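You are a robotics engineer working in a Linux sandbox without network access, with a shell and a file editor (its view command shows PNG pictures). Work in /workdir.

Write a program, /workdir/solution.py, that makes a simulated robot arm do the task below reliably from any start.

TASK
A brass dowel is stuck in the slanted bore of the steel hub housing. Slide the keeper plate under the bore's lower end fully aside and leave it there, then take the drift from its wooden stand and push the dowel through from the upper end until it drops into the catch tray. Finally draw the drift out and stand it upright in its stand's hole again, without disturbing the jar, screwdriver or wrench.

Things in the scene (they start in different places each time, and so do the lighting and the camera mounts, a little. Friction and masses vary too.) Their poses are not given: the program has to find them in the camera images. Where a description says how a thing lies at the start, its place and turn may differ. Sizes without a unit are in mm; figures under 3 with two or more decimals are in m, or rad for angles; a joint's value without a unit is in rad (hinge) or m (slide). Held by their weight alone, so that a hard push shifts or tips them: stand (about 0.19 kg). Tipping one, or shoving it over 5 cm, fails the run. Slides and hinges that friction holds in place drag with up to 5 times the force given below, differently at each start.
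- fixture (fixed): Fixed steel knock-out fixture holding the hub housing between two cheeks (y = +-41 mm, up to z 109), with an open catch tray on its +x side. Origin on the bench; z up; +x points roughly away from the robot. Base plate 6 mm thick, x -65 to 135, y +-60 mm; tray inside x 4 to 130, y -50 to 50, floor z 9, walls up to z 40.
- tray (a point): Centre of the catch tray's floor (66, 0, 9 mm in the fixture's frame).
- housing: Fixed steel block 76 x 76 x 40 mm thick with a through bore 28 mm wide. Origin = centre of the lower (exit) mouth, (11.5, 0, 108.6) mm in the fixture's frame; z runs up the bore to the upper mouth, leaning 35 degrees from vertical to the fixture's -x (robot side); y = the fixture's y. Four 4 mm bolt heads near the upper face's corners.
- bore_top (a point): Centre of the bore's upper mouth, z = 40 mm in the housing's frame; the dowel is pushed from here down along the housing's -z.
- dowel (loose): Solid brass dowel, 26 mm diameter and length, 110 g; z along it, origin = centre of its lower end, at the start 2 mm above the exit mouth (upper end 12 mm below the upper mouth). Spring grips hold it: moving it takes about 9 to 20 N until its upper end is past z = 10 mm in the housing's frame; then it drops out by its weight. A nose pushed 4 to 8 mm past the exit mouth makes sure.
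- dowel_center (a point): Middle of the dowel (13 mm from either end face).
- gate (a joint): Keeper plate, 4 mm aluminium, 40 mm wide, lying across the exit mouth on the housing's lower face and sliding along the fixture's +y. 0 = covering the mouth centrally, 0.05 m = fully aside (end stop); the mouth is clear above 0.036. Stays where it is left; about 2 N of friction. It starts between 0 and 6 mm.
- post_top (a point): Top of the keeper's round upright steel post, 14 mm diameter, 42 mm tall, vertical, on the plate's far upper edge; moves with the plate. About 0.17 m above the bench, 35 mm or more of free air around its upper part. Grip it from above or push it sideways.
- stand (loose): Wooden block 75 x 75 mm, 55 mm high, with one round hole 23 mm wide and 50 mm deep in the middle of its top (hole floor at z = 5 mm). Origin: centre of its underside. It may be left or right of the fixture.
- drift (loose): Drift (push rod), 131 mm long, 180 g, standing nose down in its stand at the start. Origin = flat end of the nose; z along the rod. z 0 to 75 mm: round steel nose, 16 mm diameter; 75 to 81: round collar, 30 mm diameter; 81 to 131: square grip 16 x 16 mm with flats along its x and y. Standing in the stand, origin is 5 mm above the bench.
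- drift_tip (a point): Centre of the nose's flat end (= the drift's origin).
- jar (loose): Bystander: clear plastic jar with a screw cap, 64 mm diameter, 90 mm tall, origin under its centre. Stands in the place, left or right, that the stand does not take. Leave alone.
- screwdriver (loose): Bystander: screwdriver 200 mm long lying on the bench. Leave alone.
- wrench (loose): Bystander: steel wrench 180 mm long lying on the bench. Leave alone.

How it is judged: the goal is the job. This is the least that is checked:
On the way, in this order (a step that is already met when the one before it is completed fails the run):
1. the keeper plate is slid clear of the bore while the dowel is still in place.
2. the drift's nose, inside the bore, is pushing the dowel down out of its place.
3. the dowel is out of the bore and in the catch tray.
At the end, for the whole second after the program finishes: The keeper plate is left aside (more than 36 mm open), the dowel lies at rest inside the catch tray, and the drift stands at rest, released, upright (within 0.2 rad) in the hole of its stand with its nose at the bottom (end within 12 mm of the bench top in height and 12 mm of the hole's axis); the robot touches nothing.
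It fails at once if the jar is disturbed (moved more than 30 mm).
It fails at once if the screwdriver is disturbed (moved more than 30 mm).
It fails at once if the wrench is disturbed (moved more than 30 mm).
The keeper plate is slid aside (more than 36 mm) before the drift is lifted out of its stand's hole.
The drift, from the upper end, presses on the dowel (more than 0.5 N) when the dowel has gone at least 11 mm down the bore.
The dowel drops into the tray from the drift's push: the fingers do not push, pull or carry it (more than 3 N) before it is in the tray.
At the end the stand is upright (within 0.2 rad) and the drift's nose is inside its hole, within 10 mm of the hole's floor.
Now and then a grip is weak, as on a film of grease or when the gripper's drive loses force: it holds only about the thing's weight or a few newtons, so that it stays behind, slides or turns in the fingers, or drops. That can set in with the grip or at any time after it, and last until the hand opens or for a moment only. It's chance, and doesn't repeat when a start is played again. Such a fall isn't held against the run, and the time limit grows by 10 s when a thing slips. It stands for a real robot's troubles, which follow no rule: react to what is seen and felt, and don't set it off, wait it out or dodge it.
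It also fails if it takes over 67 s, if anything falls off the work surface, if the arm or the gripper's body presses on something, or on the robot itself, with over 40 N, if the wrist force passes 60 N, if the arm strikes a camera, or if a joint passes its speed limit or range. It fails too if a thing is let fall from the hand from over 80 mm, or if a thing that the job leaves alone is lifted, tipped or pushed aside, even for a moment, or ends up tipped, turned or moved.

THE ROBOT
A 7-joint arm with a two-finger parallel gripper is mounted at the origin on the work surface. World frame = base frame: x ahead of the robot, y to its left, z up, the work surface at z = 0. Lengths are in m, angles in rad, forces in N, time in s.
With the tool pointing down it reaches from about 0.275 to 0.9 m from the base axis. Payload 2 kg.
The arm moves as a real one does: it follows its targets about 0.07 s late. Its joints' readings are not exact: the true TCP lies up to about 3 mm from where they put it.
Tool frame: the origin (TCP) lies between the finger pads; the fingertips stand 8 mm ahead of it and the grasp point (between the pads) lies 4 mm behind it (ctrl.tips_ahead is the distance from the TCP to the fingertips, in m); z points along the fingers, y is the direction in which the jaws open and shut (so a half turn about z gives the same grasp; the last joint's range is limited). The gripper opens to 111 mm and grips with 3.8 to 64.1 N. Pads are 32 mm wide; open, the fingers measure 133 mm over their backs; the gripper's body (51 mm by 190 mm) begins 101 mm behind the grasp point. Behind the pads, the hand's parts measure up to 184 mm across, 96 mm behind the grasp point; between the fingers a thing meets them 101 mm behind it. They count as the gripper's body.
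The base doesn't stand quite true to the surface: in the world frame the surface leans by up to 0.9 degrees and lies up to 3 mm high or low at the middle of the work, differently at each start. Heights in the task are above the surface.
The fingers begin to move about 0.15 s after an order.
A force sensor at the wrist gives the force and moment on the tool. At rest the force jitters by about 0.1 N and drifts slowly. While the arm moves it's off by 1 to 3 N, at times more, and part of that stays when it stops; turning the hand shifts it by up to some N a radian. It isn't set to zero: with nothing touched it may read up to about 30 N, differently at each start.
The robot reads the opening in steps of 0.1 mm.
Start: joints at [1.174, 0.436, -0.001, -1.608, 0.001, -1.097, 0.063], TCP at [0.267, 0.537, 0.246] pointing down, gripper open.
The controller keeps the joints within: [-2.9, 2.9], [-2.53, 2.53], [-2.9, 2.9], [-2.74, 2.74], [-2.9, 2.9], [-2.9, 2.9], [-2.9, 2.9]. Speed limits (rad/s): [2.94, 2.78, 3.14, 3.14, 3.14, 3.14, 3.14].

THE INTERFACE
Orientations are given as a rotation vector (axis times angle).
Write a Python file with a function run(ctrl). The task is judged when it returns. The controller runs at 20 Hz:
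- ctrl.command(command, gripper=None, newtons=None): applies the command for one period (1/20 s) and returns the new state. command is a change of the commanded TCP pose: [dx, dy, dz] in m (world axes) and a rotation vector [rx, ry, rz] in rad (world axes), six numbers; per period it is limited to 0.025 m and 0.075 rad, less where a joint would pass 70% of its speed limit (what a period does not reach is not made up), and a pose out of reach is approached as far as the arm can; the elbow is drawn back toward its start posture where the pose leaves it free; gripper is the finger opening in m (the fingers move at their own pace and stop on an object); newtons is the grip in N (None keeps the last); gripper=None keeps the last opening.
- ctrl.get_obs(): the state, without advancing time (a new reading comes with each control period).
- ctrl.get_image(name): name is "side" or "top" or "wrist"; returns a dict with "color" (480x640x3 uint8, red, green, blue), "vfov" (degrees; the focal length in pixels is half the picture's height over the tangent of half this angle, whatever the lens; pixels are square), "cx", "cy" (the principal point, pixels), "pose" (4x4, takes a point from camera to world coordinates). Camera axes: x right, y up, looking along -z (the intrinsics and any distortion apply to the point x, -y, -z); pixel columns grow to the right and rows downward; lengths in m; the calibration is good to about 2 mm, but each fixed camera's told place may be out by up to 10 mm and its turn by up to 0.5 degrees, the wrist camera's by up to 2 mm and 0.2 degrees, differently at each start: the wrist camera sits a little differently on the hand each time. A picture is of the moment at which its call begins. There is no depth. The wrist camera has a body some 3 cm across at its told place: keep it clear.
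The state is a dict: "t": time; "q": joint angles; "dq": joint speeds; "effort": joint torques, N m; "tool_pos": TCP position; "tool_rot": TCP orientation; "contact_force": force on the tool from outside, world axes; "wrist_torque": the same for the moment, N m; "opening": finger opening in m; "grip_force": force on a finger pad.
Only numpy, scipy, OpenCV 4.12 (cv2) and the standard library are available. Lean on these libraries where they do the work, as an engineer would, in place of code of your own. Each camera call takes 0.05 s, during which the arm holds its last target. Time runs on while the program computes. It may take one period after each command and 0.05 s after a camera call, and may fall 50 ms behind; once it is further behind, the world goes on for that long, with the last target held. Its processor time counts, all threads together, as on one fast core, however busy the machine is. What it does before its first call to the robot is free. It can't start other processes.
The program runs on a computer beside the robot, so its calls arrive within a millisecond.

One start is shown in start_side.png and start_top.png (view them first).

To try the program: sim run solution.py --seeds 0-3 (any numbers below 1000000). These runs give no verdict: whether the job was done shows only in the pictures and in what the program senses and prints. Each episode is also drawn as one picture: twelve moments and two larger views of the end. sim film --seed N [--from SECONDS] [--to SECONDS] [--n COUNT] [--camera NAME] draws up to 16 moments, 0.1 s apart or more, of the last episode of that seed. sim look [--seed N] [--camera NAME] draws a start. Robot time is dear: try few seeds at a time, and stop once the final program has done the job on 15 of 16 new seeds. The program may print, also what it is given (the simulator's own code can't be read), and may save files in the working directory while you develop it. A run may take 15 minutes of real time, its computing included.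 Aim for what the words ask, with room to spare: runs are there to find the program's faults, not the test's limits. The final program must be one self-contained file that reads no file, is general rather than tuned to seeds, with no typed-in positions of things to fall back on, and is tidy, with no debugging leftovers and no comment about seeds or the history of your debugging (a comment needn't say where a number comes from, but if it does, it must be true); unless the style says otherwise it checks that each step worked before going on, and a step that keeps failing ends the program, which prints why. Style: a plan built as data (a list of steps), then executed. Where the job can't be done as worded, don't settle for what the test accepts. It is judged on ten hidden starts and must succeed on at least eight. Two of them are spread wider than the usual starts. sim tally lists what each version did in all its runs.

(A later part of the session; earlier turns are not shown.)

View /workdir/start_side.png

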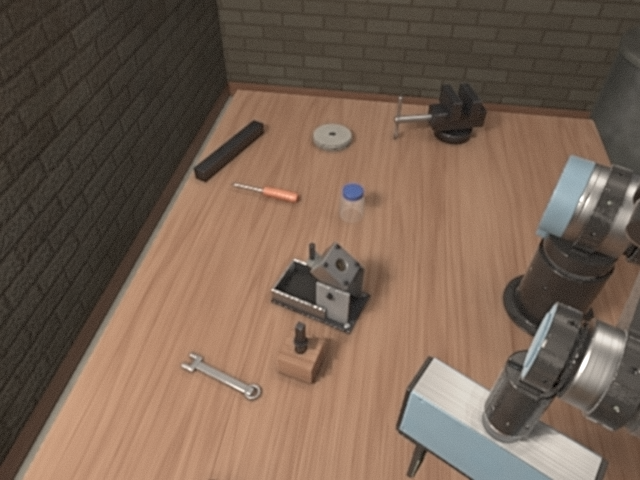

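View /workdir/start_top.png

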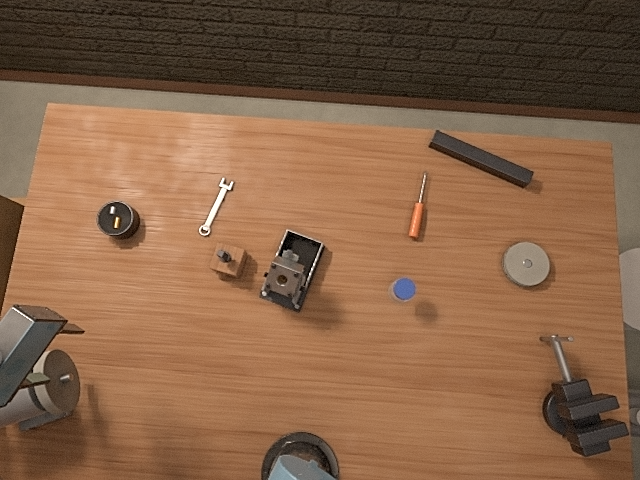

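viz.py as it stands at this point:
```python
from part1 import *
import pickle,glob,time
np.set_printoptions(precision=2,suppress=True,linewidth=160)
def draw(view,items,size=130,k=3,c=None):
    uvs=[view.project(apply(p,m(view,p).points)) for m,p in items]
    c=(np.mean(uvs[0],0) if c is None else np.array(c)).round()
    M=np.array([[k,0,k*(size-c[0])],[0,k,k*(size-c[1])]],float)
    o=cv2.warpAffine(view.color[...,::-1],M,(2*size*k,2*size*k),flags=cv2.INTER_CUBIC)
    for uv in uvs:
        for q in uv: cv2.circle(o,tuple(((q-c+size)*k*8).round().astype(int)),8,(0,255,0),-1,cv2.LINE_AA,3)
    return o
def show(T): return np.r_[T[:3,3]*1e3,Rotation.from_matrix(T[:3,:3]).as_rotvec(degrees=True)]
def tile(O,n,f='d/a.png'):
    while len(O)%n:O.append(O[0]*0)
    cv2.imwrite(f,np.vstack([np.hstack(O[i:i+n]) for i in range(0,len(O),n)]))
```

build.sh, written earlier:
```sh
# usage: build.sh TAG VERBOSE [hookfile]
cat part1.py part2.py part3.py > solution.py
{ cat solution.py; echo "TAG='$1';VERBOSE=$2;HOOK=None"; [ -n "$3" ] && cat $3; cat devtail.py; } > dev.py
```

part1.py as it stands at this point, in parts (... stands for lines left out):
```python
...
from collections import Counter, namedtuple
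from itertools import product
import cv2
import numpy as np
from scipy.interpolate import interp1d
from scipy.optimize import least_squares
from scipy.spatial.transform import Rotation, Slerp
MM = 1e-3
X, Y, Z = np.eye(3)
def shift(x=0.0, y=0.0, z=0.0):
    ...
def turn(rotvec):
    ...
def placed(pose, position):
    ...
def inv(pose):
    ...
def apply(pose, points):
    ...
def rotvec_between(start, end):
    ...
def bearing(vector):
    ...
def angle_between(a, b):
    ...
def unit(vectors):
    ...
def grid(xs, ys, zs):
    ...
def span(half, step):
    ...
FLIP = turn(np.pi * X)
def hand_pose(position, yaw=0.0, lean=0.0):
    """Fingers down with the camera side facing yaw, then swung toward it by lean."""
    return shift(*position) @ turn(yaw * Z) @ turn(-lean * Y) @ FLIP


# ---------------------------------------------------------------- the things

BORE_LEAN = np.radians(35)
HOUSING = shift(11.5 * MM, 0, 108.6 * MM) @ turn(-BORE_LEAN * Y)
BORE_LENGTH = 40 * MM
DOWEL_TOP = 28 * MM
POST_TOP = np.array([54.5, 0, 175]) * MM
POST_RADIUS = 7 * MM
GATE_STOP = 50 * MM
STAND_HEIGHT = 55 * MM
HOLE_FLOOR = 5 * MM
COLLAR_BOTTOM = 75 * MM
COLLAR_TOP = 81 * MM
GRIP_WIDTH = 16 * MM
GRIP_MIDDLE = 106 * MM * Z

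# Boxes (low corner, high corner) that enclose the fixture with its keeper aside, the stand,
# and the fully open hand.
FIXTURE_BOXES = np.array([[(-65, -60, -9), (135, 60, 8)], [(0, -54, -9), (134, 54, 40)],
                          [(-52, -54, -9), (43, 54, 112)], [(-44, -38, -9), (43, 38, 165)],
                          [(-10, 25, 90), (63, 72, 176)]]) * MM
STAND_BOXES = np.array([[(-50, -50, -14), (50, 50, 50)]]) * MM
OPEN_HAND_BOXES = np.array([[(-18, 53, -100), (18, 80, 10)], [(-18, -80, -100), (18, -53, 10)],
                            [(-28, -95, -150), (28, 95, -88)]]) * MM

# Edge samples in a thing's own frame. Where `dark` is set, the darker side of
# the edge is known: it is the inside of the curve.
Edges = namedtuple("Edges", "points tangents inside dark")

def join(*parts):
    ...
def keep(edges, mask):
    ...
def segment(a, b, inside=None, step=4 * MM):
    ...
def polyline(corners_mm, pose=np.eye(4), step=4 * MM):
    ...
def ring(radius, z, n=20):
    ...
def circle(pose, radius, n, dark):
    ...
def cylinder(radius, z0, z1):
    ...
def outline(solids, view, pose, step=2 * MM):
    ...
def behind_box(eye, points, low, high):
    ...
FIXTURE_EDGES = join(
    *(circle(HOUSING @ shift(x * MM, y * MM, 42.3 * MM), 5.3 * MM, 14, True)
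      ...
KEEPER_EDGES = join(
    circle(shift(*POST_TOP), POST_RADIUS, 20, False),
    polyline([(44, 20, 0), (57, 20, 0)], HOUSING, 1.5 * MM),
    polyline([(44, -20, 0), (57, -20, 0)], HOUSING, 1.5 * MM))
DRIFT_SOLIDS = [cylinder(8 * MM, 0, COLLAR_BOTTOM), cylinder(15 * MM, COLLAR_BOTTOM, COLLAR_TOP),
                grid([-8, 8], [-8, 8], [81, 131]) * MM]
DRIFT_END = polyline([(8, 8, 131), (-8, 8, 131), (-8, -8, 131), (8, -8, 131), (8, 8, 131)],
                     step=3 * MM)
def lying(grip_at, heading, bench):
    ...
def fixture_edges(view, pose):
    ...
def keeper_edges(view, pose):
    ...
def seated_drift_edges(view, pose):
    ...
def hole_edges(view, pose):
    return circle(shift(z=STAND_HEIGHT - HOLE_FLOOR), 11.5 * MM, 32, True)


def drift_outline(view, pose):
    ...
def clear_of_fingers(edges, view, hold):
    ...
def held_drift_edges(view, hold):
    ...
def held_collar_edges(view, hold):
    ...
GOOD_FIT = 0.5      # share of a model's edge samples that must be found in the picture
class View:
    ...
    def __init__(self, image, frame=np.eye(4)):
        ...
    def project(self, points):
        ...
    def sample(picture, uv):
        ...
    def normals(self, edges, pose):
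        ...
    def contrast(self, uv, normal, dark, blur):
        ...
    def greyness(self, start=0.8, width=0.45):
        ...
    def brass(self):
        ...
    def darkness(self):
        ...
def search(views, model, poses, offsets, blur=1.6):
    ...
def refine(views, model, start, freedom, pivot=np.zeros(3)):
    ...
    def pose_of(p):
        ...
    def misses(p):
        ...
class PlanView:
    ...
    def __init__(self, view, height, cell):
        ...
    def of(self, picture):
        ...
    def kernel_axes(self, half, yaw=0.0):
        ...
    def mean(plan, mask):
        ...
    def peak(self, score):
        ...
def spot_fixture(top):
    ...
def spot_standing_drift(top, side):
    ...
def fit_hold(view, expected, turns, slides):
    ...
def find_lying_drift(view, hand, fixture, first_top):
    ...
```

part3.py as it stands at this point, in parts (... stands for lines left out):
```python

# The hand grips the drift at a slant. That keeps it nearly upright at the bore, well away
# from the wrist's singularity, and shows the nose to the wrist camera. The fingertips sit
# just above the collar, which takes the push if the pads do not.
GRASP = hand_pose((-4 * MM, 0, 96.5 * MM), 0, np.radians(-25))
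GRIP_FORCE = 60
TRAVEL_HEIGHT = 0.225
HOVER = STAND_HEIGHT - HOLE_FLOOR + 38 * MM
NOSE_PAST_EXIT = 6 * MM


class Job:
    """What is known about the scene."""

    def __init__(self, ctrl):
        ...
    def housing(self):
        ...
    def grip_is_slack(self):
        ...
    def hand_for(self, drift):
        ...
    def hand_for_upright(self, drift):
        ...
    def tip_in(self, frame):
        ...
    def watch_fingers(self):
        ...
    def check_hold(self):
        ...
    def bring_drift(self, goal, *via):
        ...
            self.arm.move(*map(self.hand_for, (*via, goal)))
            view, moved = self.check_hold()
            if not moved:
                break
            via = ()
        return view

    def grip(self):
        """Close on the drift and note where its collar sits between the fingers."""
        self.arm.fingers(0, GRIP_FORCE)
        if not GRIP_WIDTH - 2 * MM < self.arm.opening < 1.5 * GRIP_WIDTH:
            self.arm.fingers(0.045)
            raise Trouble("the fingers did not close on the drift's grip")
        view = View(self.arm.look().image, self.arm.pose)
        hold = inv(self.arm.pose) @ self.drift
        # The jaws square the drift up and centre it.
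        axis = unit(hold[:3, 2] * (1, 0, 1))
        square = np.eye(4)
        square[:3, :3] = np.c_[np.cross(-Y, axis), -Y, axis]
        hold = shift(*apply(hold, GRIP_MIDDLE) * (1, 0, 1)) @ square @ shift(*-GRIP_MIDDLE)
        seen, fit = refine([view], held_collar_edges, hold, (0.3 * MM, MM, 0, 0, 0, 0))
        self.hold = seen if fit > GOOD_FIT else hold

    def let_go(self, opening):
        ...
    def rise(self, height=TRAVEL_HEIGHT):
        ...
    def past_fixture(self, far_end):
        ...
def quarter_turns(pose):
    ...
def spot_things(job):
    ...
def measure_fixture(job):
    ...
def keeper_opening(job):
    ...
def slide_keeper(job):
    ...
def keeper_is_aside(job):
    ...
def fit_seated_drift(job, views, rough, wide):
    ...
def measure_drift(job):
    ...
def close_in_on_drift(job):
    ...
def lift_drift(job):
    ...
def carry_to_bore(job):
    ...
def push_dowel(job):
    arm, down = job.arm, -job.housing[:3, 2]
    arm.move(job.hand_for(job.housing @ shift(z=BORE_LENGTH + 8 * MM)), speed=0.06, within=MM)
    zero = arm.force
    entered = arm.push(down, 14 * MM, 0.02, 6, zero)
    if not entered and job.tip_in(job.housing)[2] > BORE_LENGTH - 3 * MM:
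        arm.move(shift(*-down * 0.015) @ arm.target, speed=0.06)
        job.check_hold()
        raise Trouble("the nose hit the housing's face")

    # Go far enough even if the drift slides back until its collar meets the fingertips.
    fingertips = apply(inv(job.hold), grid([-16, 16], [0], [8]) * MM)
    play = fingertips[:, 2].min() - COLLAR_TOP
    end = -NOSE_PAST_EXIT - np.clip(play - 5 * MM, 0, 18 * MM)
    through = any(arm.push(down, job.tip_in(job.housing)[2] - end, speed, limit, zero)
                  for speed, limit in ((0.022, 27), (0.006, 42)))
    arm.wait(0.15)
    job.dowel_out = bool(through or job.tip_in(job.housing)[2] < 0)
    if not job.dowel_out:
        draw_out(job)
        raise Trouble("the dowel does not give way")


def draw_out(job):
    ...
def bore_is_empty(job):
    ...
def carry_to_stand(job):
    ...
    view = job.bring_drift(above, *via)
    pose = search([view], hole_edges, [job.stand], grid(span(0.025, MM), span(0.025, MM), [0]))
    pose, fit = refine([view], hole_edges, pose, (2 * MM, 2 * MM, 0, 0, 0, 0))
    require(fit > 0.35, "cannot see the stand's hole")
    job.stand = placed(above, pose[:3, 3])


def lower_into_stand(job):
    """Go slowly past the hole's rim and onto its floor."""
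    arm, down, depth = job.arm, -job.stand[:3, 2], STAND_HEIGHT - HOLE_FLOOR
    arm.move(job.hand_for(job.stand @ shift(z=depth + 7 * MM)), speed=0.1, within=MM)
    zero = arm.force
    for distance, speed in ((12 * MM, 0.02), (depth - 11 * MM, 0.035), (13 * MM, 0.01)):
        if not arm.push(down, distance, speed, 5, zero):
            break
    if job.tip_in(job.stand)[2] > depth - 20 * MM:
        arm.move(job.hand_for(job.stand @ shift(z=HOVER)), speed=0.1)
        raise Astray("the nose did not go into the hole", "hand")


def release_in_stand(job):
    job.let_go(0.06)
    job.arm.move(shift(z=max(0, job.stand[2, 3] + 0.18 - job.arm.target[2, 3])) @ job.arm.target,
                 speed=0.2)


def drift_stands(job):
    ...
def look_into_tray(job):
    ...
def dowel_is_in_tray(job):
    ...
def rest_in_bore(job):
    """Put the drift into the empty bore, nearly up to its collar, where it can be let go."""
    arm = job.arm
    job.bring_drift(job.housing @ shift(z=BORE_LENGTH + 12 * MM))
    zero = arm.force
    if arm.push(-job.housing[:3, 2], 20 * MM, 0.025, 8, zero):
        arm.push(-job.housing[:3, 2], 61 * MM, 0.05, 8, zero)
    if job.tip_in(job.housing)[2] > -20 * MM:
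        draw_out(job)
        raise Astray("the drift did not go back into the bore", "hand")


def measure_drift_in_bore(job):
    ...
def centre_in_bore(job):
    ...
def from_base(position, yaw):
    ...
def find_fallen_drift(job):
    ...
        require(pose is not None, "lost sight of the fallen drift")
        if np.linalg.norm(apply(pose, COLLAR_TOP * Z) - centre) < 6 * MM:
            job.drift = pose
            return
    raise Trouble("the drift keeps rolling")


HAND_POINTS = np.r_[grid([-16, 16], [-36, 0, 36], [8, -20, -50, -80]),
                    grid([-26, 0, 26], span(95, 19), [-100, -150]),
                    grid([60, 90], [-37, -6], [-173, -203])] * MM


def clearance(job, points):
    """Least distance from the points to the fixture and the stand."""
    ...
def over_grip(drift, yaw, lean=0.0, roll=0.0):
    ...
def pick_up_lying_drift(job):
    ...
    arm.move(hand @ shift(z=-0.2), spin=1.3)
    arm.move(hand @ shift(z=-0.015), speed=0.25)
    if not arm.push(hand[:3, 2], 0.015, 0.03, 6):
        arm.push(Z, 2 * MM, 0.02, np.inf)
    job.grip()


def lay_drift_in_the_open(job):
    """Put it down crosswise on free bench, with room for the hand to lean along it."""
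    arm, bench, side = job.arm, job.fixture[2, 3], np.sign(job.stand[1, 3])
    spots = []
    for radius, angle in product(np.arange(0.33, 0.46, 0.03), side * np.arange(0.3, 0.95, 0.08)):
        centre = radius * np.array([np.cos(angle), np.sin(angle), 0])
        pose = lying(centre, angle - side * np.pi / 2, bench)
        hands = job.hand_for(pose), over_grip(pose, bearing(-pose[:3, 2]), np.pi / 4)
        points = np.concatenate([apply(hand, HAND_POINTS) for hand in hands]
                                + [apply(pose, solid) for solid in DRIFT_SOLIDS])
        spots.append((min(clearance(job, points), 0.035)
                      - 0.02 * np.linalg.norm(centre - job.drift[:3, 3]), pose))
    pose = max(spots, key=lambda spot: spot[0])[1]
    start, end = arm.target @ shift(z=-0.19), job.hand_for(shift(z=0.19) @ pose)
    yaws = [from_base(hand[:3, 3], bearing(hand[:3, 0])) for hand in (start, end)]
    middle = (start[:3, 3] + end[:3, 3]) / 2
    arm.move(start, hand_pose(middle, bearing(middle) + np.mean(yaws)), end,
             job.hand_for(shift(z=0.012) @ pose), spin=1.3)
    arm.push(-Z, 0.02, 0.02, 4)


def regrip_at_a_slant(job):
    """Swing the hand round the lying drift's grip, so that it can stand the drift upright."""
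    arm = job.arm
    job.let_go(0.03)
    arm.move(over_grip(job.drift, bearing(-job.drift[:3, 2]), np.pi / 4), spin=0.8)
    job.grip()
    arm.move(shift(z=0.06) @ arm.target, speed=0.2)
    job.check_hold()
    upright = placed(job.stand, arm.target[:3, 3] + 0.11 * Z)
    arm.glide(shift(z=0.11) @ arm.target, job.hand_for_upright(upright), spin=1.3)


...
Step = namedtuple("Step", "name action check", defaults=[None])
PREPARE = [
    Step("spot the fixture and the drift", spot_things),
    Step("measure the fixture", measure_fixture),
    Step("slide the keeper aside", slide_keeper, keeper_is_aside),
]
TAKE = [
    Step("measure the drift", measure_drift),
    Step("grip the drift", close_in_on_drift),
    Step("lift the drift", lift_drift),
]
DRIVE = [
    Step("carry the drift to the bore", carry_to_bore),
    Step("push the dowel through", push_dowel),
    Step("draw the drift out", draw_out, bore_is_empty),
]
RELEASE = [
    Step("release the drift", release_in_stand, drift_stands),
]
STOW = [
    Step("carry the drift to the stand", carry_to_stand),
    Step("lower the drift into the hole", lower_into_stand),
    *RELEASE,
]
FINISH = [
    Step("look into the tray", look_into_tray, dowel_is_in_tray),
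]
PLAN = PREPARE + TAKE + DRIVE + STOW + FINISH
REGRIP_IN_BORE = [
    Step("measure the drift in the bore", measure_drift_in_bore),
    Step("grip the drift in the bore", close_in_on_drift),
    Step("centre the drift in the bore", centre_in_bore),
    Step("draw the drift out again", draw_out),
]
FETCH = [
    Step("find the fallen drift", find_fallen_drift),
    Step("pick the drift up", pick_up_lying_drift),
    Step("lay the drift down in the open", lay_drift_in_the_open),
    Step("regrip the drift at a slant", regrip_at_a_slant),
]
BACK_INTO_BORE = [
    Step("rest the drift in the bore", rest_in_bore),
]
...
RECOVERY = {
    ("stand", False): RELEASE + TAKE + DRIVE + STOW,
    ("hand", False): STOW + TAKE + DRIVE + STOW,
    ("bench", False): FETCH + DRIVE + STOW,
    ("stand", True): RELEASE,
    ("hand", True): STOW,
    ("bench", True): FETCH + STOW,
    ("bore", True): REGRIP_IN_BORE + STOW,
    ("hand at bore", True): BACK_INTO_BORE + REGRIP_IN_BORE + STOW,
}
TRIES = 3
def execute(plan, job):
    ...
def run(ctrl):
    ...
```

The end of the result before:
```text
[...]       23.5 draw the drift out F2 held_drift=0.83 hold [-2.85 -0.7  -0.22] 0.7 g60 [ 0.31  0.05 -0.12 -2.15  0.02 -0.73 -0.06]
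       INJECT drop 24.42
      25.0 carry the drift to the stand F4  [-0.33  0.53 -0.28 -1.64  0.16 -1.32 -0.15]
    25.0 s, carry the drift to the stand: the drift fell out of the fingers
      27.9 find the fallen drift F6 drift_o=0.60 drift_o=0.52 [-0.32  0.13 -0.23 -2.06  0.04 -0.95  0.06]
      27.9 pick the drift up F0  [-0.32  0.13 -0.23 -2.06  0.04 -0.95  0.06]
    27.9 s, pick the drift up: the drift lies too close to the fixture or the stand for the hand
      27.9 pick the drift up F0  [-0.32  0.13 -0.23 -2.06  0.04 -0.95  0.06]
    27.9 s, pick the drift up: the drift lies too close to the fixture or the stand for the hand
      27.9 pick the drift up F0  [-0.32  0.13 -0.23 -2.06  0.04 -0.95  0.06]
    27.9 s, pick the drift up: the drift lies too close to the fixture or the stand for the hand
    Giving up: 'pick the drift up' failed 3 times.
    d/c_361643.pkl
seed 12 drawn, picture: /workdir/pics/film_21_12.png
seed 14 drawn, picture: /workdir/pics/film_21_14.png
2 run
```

```bash
cd /workdir; cat > t6.py <<'E'
from viz import *
import sys,solution as S
O=[]
for f in ['371964','335539']:
  D=pickle.load(open(f'd/c_{f}.pkl','rb'));FITS=D['marks'][-1][0];n=0
  ks=[k for k,im in enumerate(D['ims']) if im['mark'].startswith('regrip')];k0=ks[0]
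  for k in list(range(k0,len(D['ims'])))[:3]+[len(D['ims'])-1]:
    im=D['ims'][k];T=shift(*im['obs']['tool_pos'])@turn(im['obs']['tool_rot']);v=View(im,T)
    it=[(getattr(S,x[1]),x[2] if x[1].startswith('held') else inv(T)@x[2]) for x in FITS if x[0]==k]
    O.append(draw(v,it,125,2,c=(350,190)))
  L=D['log'];t0=[m[0] for m in D['marks'][:-1] if m[1].startswith('lower')][0];st=D['marks'][-1][2]
  for o,c,k in L:
    if t0+.6<o['t']<t0+1.9:print(round(o['t'],2),o['tool_pos']*1e3,o['contact_force'])
D=pickle.load(open(f'd/c_361643.pkl','rb'))
for im in D['ims'][-2:]:O.append(cv2.resize(im['color'][:,80:560,::-1],(500,500)))
tile(O,4)
E
python3 t6.py
```

View /workdir/d/a.png

```text
52.94 [538.34 209.59 179.36] [ -9.05  -5.99 -13.07]
52.99 [537.84 209.67 174.24] [ -7.98  -6.41 -13.64]
53.04 [537.43 209.72 170.18] [ -8.49  -6.34 -14.07]
53.09 [537.2  209.74 167.61] [ -8.18  -6.38 -13.8 ]
53.14 [537.17 209.75 166.53] [ -7.98  -5.79 -12.88]
53.19 [537.19 209.7  166.52] [ -7.88  -5.95 -12.6 ]
53.24 [537.14 209.61 166.6 ] [ -7.86  -5.99 -12.76]
53.29 [537.1  209.56 166.76] [ -8.17  -5.85 -12.7 ]
53.34 [537.14 209.56 167.  ] [ -7.79  -6.05 -13.27]
53.39 [537.28 209.61 167.23] [ -8.12  -6.11 -12.67]
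53.44 [537.52 209.7  167.04] [ -8.1   -6.01 -13.15]
53.49 [537.83 209.85 166.67] [ -8.25  -5.97 -13.31]
53.54 [538.09 209.96 166.2 ] [ -8.09  -5.93 -13.07]
53.59 [538.26 210.03 165.45] [ -8.18  -6.07 -12.82]
53.64 [538.38 210.09 164.4 ] [ -8.17  -6.05 -13.52]
53.69 [538.44 210.13 163.16] [ -7.65  -5.8  -13.53]
53.74 [538.35 210.11 161.83] [ -8.21  -5.99 -12.85]
53.79 [538.19 210.05 160.52] [ -7.95  -5.32 -12.71]
53.84 [537.79 209.75 159.96] [-6.4  -4.03 -1.72]
53.89 [537.32 209.48 159.97] [-6.49 -4.07 -1.22]
53.94 [537.23 209.58 160.1 ] [-6.79 -5.   -7.07]
53.99 [537.29 209.65 160.25] [ -7.18  -5.66 -11.08]
54.04 [537.3  209.68 160.46] [ -7.88  -6.4  -12.68]
54.09 [537.33 209.83 161.23] [ -8.28  -6.02 -13.54]
54.14 [537.17 209.78 163.65] [ -8.21  -5.4  -14.06]
54.19 [537.07 209.68 167.59] [ -8.2   -5.   -13.77]
44.38 [ 614.78 -327.94  186.03] [ 5.57 17.7  -6.87]
44.42 [ 614.44 -327.18  180.83] [ 5.57 18.29 -6.49]
44.48 [ 614.18 -326.61  176.74] [ 5.08 19.52 -5.86]
44.52 [ 614.01 -326.3   174.16] [ 5.49 18.82 -5.77]
44.58 [ 613.98 -326.23  173.09] [ 5.43 18.68 -5.68]
44.62 [ 613.82 -326.29  173.05] [ 5.28 18.82 -5.45]
44.67 [ 613.69 -326.41  173.4 ] [ 4.94 18.96 -5.69]
44.73 [ 613.78 -326.55  173.78] [ 5.21 18.88 -5.51]
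44.77 [ 613.95 -326.68  174.15] [ 5.41 18.62 -5.27]
44.83 [ 614.12 -326.76  174.46] [ 5.18 18.75 -5.32]
44.88 [ 614.32 -326.84  174.41] [ 5.03 18.68 -5.24]
44.92 [ 614.48 -326.87  173.76] [ 5.12 18.79 -5.29]
44.98 [ 614.57 -326.85  172.7 ] [ 4.96 18.66 -5.27]
45.02 [ 614.6  -326.81  171.43] [ 5.56 18.96 -5.73]
45.08 [ 614.61 -326.78  170.11] [ 5.58 18.82 -5.49]
45.12 [ 614.64 -326.76  168.85] [ 5.07 18.93 -5.06]
45.17 [ 614.66 -326.77  167.7 ] [ 4.85 18.44 -5.44]
45.23 [ 614.71 -326.78  166.65] [ 5.51 18.35 -5.23]
45.27 [ 614.78 -326.81  165.69] [ 5.07 18.86 -5.09]
45.33 [ 614.85 -326.83  164.76] [ 4.53 18.37 -5.43]
45.38 [ 614.85 -326.84  163.8 ] [ 4.91 18.51 -5.31]
45.42 [ 614.82 -326.83  162.79] [ 4.98 18.68 -5.16]
45.48 [ 614.4  -327.12  162.35] [ 6.14 19.12  5.92]
45.52 [ 613.92 -327.52  162.22] [ 7.05 19.82  7.27]
45.58 [ 613.96 -327.44  162.4 ] [ 6.21 19.06  0.09]
45.62 [ 614.13 -327.12  162.52] [ 5.58 18.41 -2.37]
```

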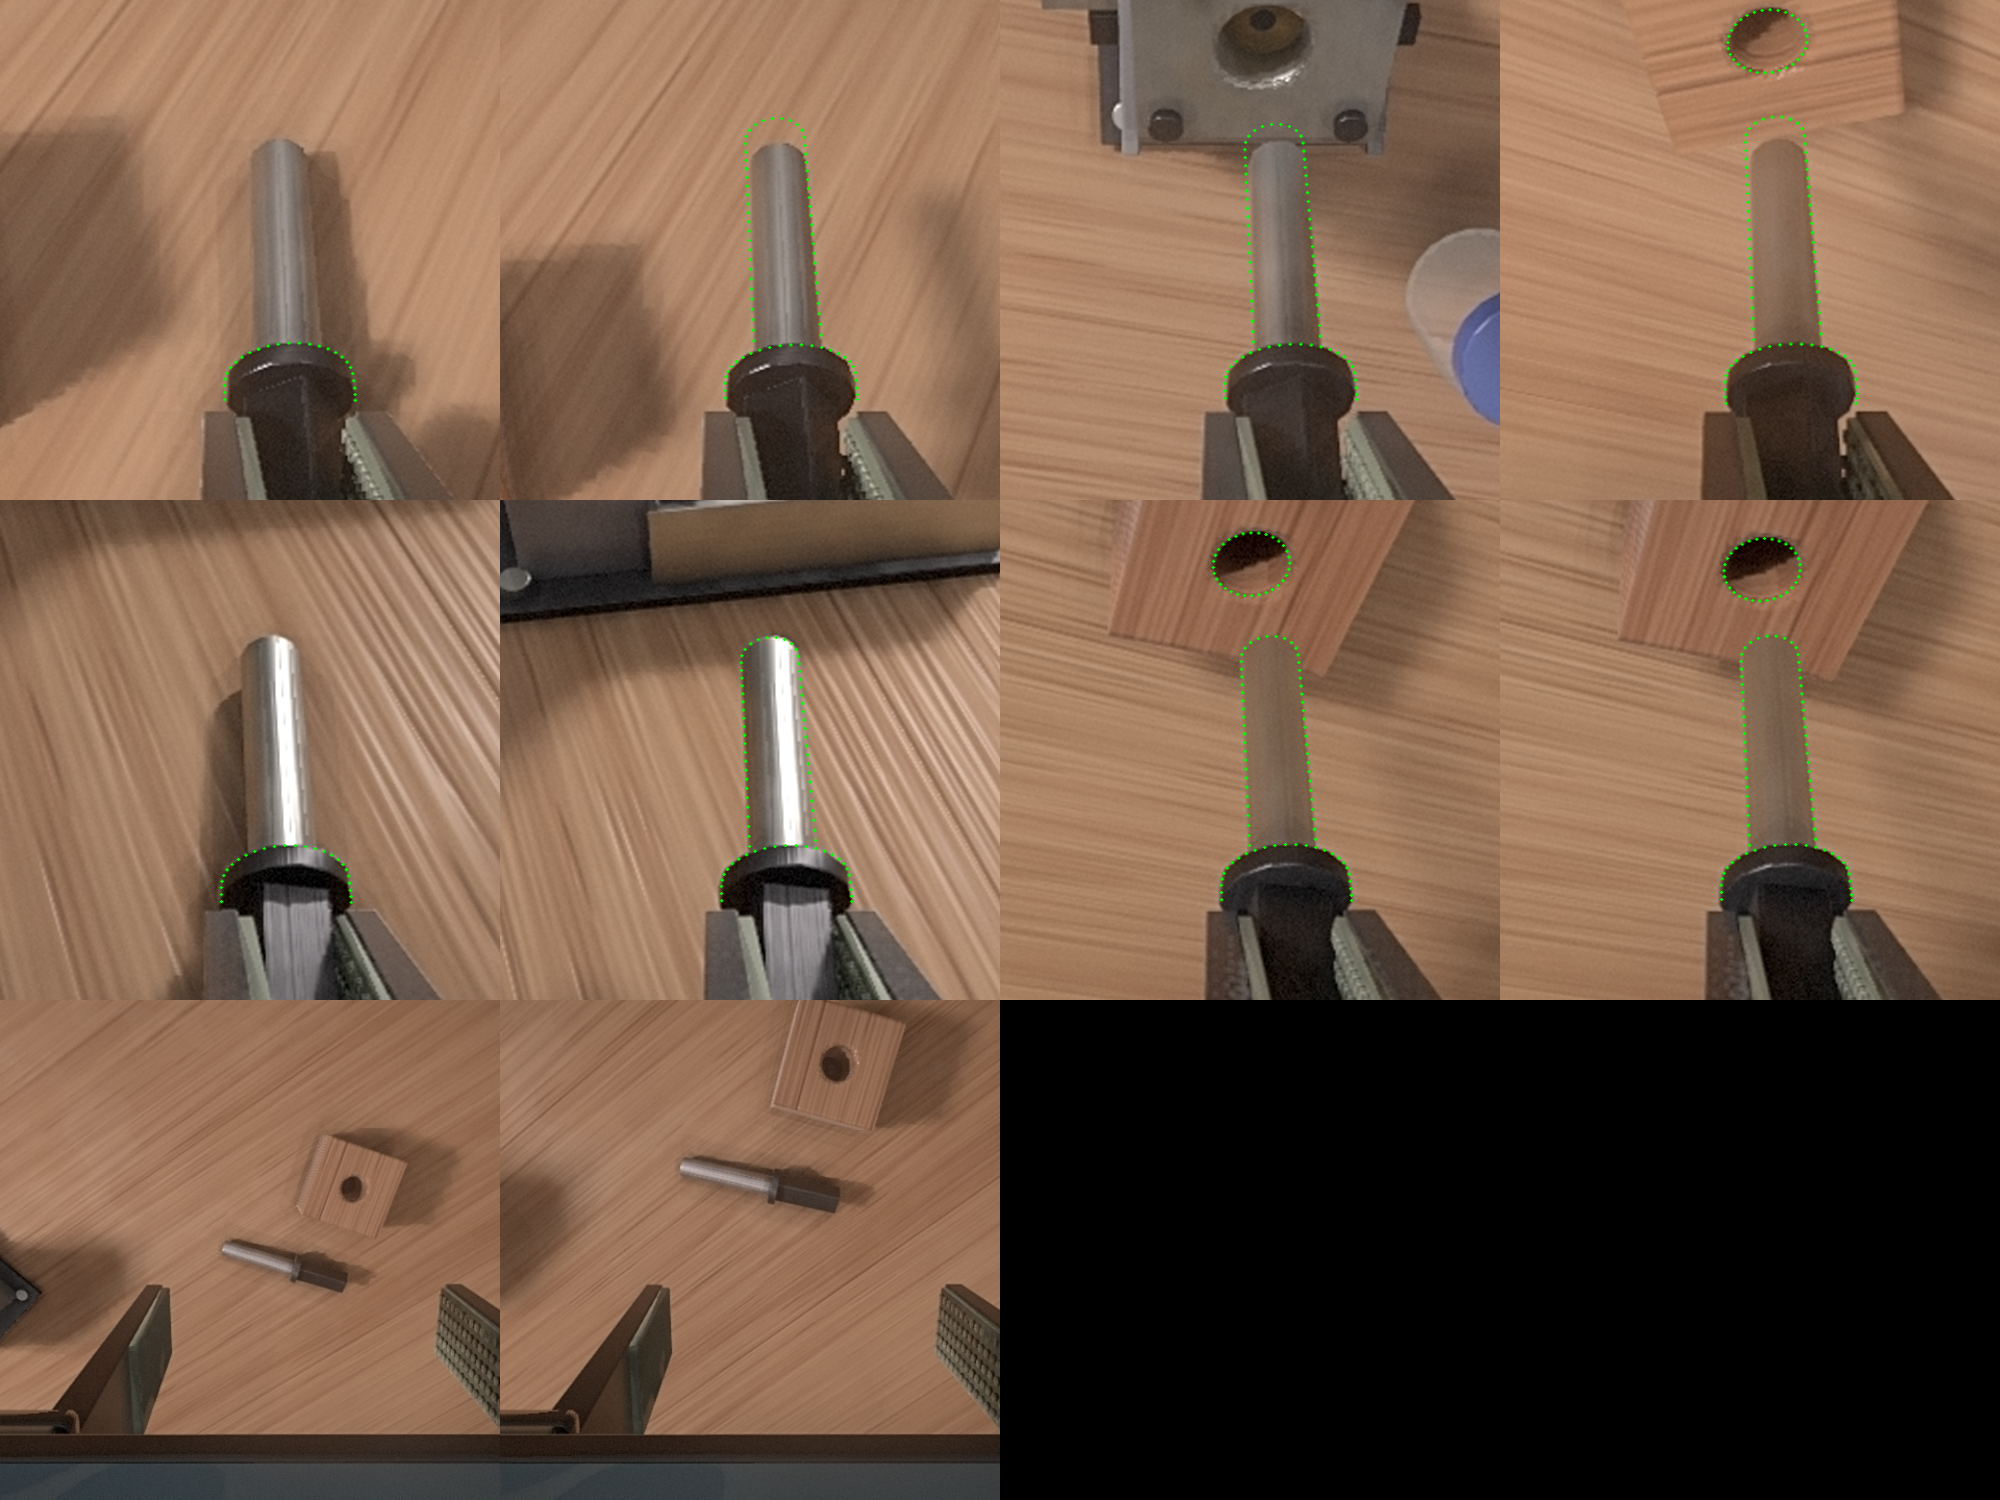

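```bash
cd /workdir; python3 - <<'E'
s=open('part1.py').read()
s=s.replace("with its keeper aside, the stand,\n# and the fully open hand.","with its keeper aside,\n# and the fully open hand.")
s=s.replace("STAND_BOXES = np.array([[(-50, -50, -14), (50, 50, 50)]]) * MM\n","").replace("STAND_HEIGHT = 55 * MM\nHOLE_FLOOR = 5 * MM\n","STAND_WIDTH = 75 * MM\nHOLE_FLOOR = 5 * MM\nHOLE_DEPTH = 50 * MM\n").replace("STAND_HEIGHT - HOLE_FLOOR","HOLE_DEPTH")
open('part1.py','w').write(s)
t=open('part3.py').read()
t=t.replace("HOVER = STAND_HEIGHT - HOLE_FLOOR","HOVER = HOLE_DEPTH")
t=t.replace('''    def grip(self):''','''    def enter(self, mouth):
        """Feel the nose 5 mm into a hole; mouth is the drift's pose with its tip at the rim."""
        arm, up = self.arm, mouth[:3, 2]
        across = unit(np.cross(arm.target[:3, 1], up))
        for aside in np.array([0, 0, 4, -4]) * MM:
            arm.move(self.hand_for(shift(*across * aside + up * 7 * MM) @ mouth), speed=0.1, within=MM)
            if arm.push(-up, 12 * MM, 0.02, 5):
                return
            touched_at = self.tip_in(mouth)[2]
            arm.move(shift(*up * 10 * MM) @ arm.target, speed=0.1)
            view, moved = self.check_hold()
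            if not moved:
                # A picture leaves the tip's place along the line of sight unsure; the touch fixes it.
                sight = unit((arm.pose @ self.hold)[:3, 3] - view.eye)
                self.hold = shift(*sight @ arm.pose[:3, :3] * -touched_at / (sight @ up)) @ self.hold
        raise Astray("the nose keeps landing beside the hole", "hand")

    def grip(self):''')
a=t.index("    arm.move(job.hand_for(job.housing @ shift(z=BORE_LENGTH + 8");b=t.index("    # Go far enough")
t=t[:a]+'''    job.enter(job.housing @ shift(z=BORE_LENGTH))
    zero = arm.force
'''+t[b:]
a=t.index("def lower_into_stand");b=t.index("def release_in_stand")
t=t[:a]+'''def lower_into_stand(job):
    arm, down = job.arm, -job.stand[:3, 2]
    job.enter(job.stand @ shift(z=HOLE_DEPTH))
    zero = arm.force
    if arm.push(down, HOLE_DEPTH - 11 * MM, 0.035, 5, zero):
        arm.push(down, 14 * MM, 0.01, 5, zero)
    if job.tip_in(job.stand)[2] > HOLE_DEPTH / 2:
        arm.move(job.hand_for(job.stand @ shift(z=HOVER)), speed=0.1)
        raise Astray("the nose did not go down the hole", "hand")


'''+t[b:]
a=t.index("    job.bring_drift(job.housing @ shift(z=BORE_LENGTH + 12");b=t.index("    if job.tip_in(job.housing)[2] > -20")
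t=t[:a]+'''    job.enter(job.housing @ shift(z=BORE_LENGTH))
    arm.push(-job.housing[:3, 2], COLLAR_BOTTOM - 11 * MM, 0.04, 8)
'''+t[b:]
a=t.index("HAND_POINTS =");b=t.index("def lay_drift_in")
t=t[:a]+'''LYING_JAWS = 0.042
FINGERTIPS = grid([-16, 16], [-32, 32], [8]) * MM
HAND_POINTS = np.r_[grid([-16, 0, 16], [-33, 33], [8, -20, -50, -80]),
                    grid([-26, 0, 26], span(95, 19), [-100, -150]),
                    grid([60, 90], [-37, -6], [-173, -203])] * MM


def clearance(job, points):
    """Least distance from the points to the fixture and to the stand, taken as round."""
    local = apply(inv(job.fixture), points)[:, None]
    to_fixture = local - np.clip(local, FIXTURE_BOXES[:, 0], FIXTURE_BOXES[:, 1])
    local = apply(inv(job.stand), points)
    to_stand = np.maximum(np.linalg.norm(local[:, :2], axis=1) - STAND_WIDTH / 2,
                          local[:, 2] - HOLE_DEPTH)
    return min(np.linalg.norm(to_fixture, axis=-1).min(), to_stand.min())


def over_grip(drift, yaw, lean=0.0, roll=0.0):
    """The hand with its pads either side of the lying drift's grip."""
    centre = apply(drift, GRIP_MIDDLE + 2 * MM * Z) + 5 * MM * abs(np.sin(lean)) * Z
    return shift(*centre) @ turn(yaw * Z) @ turn(roll * X) @ hand_pose((0, 0, 0), 0, lean)


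def pick_up_lying_drift(job):
    """Grip it from above, the camera toward its nose, tilting away from anything close by."""
    arm, centre, heading = job.arm, apply(job.drift, GRIP_MIDDLE), bearing(-job.drift[:3, 2])
    yaw = bearing(centre) + np.clip(from_base(centre, heading), -2.65, 2.65)
    options = []
    for lean, roll in product(span(0.25, 0.25), span(0.45, 0.15)):
        hand = over_grip(job.drift, yaw, lean, roll)
        room = min(clearance(job, apply(hand @ shift(z=-back), HAND_POINTS))
                   for back in (-0.008, 0.015, 0.04, 0.07, 0.1))
        options.append((min(room, 8 * MM) - 8 * MM * (abs(lean) + abs(roll)), room, hand))
    _, room, hand = max(options, key=lambda option: option[0])
    require(room > MM, "the drift lies too close to the fixture or the stand for the hand")
    arm.fingers(LYING_JAWS, wait=False)
    arm.move(hand @ shift(z=-0.2), spin=1.3)
    standoff = 0.012 if room > 0.02 else 0.055
    arm.move(hand @ shift(z=-standoff), speed=0.25)
    # Touch the bench with the fingertips: that gives the height at which the drift lies.
    if arm.push(hand[:3, 2], standoff - 3 * MM, 0.035, 6):
        arm.push(hand[:3, 2], 0.025, 0.015, 4)
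    bench = apply(arm.pose, FINGERTIPS)[:, 2].min()
    if bench > job.fixture[2, 3] + 9 * MM:
        arm.move(hand @ shift(z=-0.2))
        raise Astray("the fingers landed on something", "bench")
    job.drift = lying(centre, heading, bench)
    arm.move(arm.target @ shift(z=-5 * MM), speed=0.1)
    job.grip()


'''+t[b:]
t=t.replace('''             job.hand_for(shift(z=0.012) @ pose), spin=1.3)
    arm.push(-Z, 0.02, 0.02, 4)''','''             job.hand_for(shift(z=0.01) @ pose), spin=1.3)
    arm.push(-Z, 0.02, 0.012, 4)''')
t=t.replace("job.let_go(0.03)\n    arm.move(over_grip(job.drift, bearing(-job.drift[:3, 2]), np.pi / 4), spin=0.8)","job.let_go(0.03)\n    arm.move(over_grip(job.drift, bearing(-job.drift[:3, 2]), np.pi / 4))")
open('part3.py','w').write(t)
E
cat > t7.py <<'E'
from viz import *
import sys,solution as S
O=[]
D=pickle.load(open(sys.argv[1],'rb'));FITS=D['marks'][-1][0]
for k,im in enumerate(D['ims']):
    T=shift(*im['obs']['tool_pos'])@turn(im['obs']['tool_rot']);v=View(im,T)
    fs=[x for x in FITS if x[0]==k]
    if fs and k>6:
        o=draw(v,[(getattr(S,x[1]),x[2] if x[1].startswith('held') else inv(T)@x[2]) for x in fs],125,2,c=(350,210));cv2.putText(o,im['mark'][:28]+' %.1f'%im['obs']['t'],(5,20),0,.6,(0,255,255),2);O.append(o)
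        for x in fs:
            if x[1].startswith('held'):print(k,x[1],show(S.GRASP@x[2]),round(x[3],2))
tile(O[-12:],4)
E
sh build.sh c 1 hook.py;  python3 t7.py d/c_361643.pkl; sim run dev.py --seeds 12,14 | grep -v -E 'spot the|the fixture F|keeper aside F'
```

View /workdir/d/a.png

```text
8 held_collar_edges [-1.7  -0.7  -0.27 -0.    0.08  0.  ] 1.0
9 held_drift_edges [-2.11 -0.7  -0.52 -0.    0.3   0.  ] 0.96
10 held_drift_edges [-5.78 -0.7  -1.08 -0.    2.29  0.  ] 0.88
11 held_drift_edges [-2.85 -0.7  -0.22 -0.    0.73  0.  ] 0.66
12 held_drift_edges [-2.87 -0.7  -0.34 -0.    0.74  0.  ] 0.73
13 held_drift_edges [-4.36 -0.7  -0.7  -0.    1.55  0.  ] 0.83
seed 12: ran (43.17 s, 1.72 s of it while the program computed)
  peaks (forces smoothed over 0.04 s; joint_speed as a share of its limit): {'wrist_N': 44.77, 'joint_speed': 0.55}
  printed:
      11.6 measure the drift F4 seated_drift=0.79 seated_drift=0.69 [-0.46  0.85  0.02 -1.06  0.   -1.53  0.05]
      14.6 grip the drift F3 held_collar=0.83 hold [-1.79 -0.06 -0.8 ] 0.1 g60 [-0.36  0.92  0.06 -1.17 -0.28 -1.41 -0.5 ]
      15.9 lift the drift F4 held_drift=0.79 hold [-1.79 -0.06 -0.8 ] 0.1 g60 [-0.35  0.84  0.04 -1.1  -0.27 -1.55 -0.54]
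      18.9 carry the drift to the bore F3 held_drift=0.93 held_drift=0.96 fixture=0.75 hold [-1.79 -0.06 -0.8 ] 0.1 g60 [ 0.56  0.04 -0.02 -2.23 -0.19 -0.74  0.85]
      22.3 push the dowel through F7  hold [-1.79 -0.06 -0.8 ] 0.1 g60 [ 0.61  0.2  -0.15 -2.21 -0.16 -0.58  0.77]
      23.7 draw the drift out F1 held_drift=0.87 hold [-1.79 -0.06 -0.8 ] 0.1 g60 [ 0.73  0.02 -0.16 -2.2  -0.18 -0.79  0.87]
       INJECT drop 24.6
      25.2 carry the drift to the stand F4  [-0.12  0.58 -0.21 -1.47  0.13 -1.38 -0.03]
    25.2 s, carry the drift to the stand: the drift fell out of the fingers
      28.8 find the fallen drift F7 drift_o=0.50 drift_o=0.56 drift_o=0.52 [-0.05  0.14 -0.17 -2.05  0.03 -0.95  0.06]
      33.4 pick the drift up F47  [-0.21  0.57 -0.07 -2.23  0.12 -0.34 -0.99]
    33.4 s, pick the drift up: the hand ran into something
      37.6 pick the drift up F51  [-0.2   0.58 -0.08 -2.23  0.14 -0.34 -1.01]
    37.6 s, pick the drift up: the hand ran into something
      41.9 pick the drift up F50  [-0.2   0.58 -0.09 -2.22  0.14 -0.34 -1.01]
    41.9 s, pick the drift up: the hand ran into something
    Giving up: 'pick the drift up' failed 3 times.
    d/c_335539.pkl
seed 14: ran (23.6 s, 0.75 s of it while the program computed)
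  peaks (forces smoothed over 0.04 s; joint_speed as a share of its limit): {'wrist_N': 29.93, 'joint_speed': 0.43}
  printed:
      11.5 measure the drift F4 seated_drift=0.89 seated_drift=0.79 [-0.57  0.57 -0.13 -1.61  0.08 -1.25 -0.02]
      13.8 grip the drift F2 held_collar=0.94 hold [-1.37 -0.63 -0.27] 0.1 g60 [-0.69  0.71 -0.01 -1.6   0.1  -1.25  0.15]
      15.0 lift the drift F2 held_drift=0.97 hold [-1.37 -0.63 -0.27] 0.1 g60 [-0.71  0.6   0.02 -1.55  0.08 -1.41  0.17]
      18.0 carry the drift to the bore F3 held_drift=0.82 held_drift=0.73 fixture=0.82 hold [-1.37 -0.63 -0.27] 0.1 g60 [ 0.06  0.06  0.13 -2.19 -0.   -0.7  -0.04]
      19.4 push the dowel through F34  hold [-1.37 -0.63 -0.27] 0.1 g60 [ 0.16  0.11  0.03 -2.17  0.01 -0.67 -0.05]
    19.4 s, push the dowel through: the hand ran into something
      21.1 push the dowel through F33  hold [-1.37 -0.63 -0.27] 0.1 g60 [ 0.24  0.12 -0.06 -2.15  0.02 -0.67 -0.06]
    21.1 s, push the dowel through: the hand ran into something
      22.3 push the dowel through F32  hold [-1.37 -0.63 -0.27] 0.1 g60 [ 0.27  0.13 -0.09 -2.15  0.03 -0.67 -0.07]
    22.3 s, push the dowel through: the hand ran into something
    Giving up: 'push the dowel through' failed 3 times.
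    d/c_361643.pkl
seed 12 drawn, picture: /workdir/pics/film_23_12.png
seed 14 drawn, picture: /workdir/pics/film_23_14.png
2 run
```

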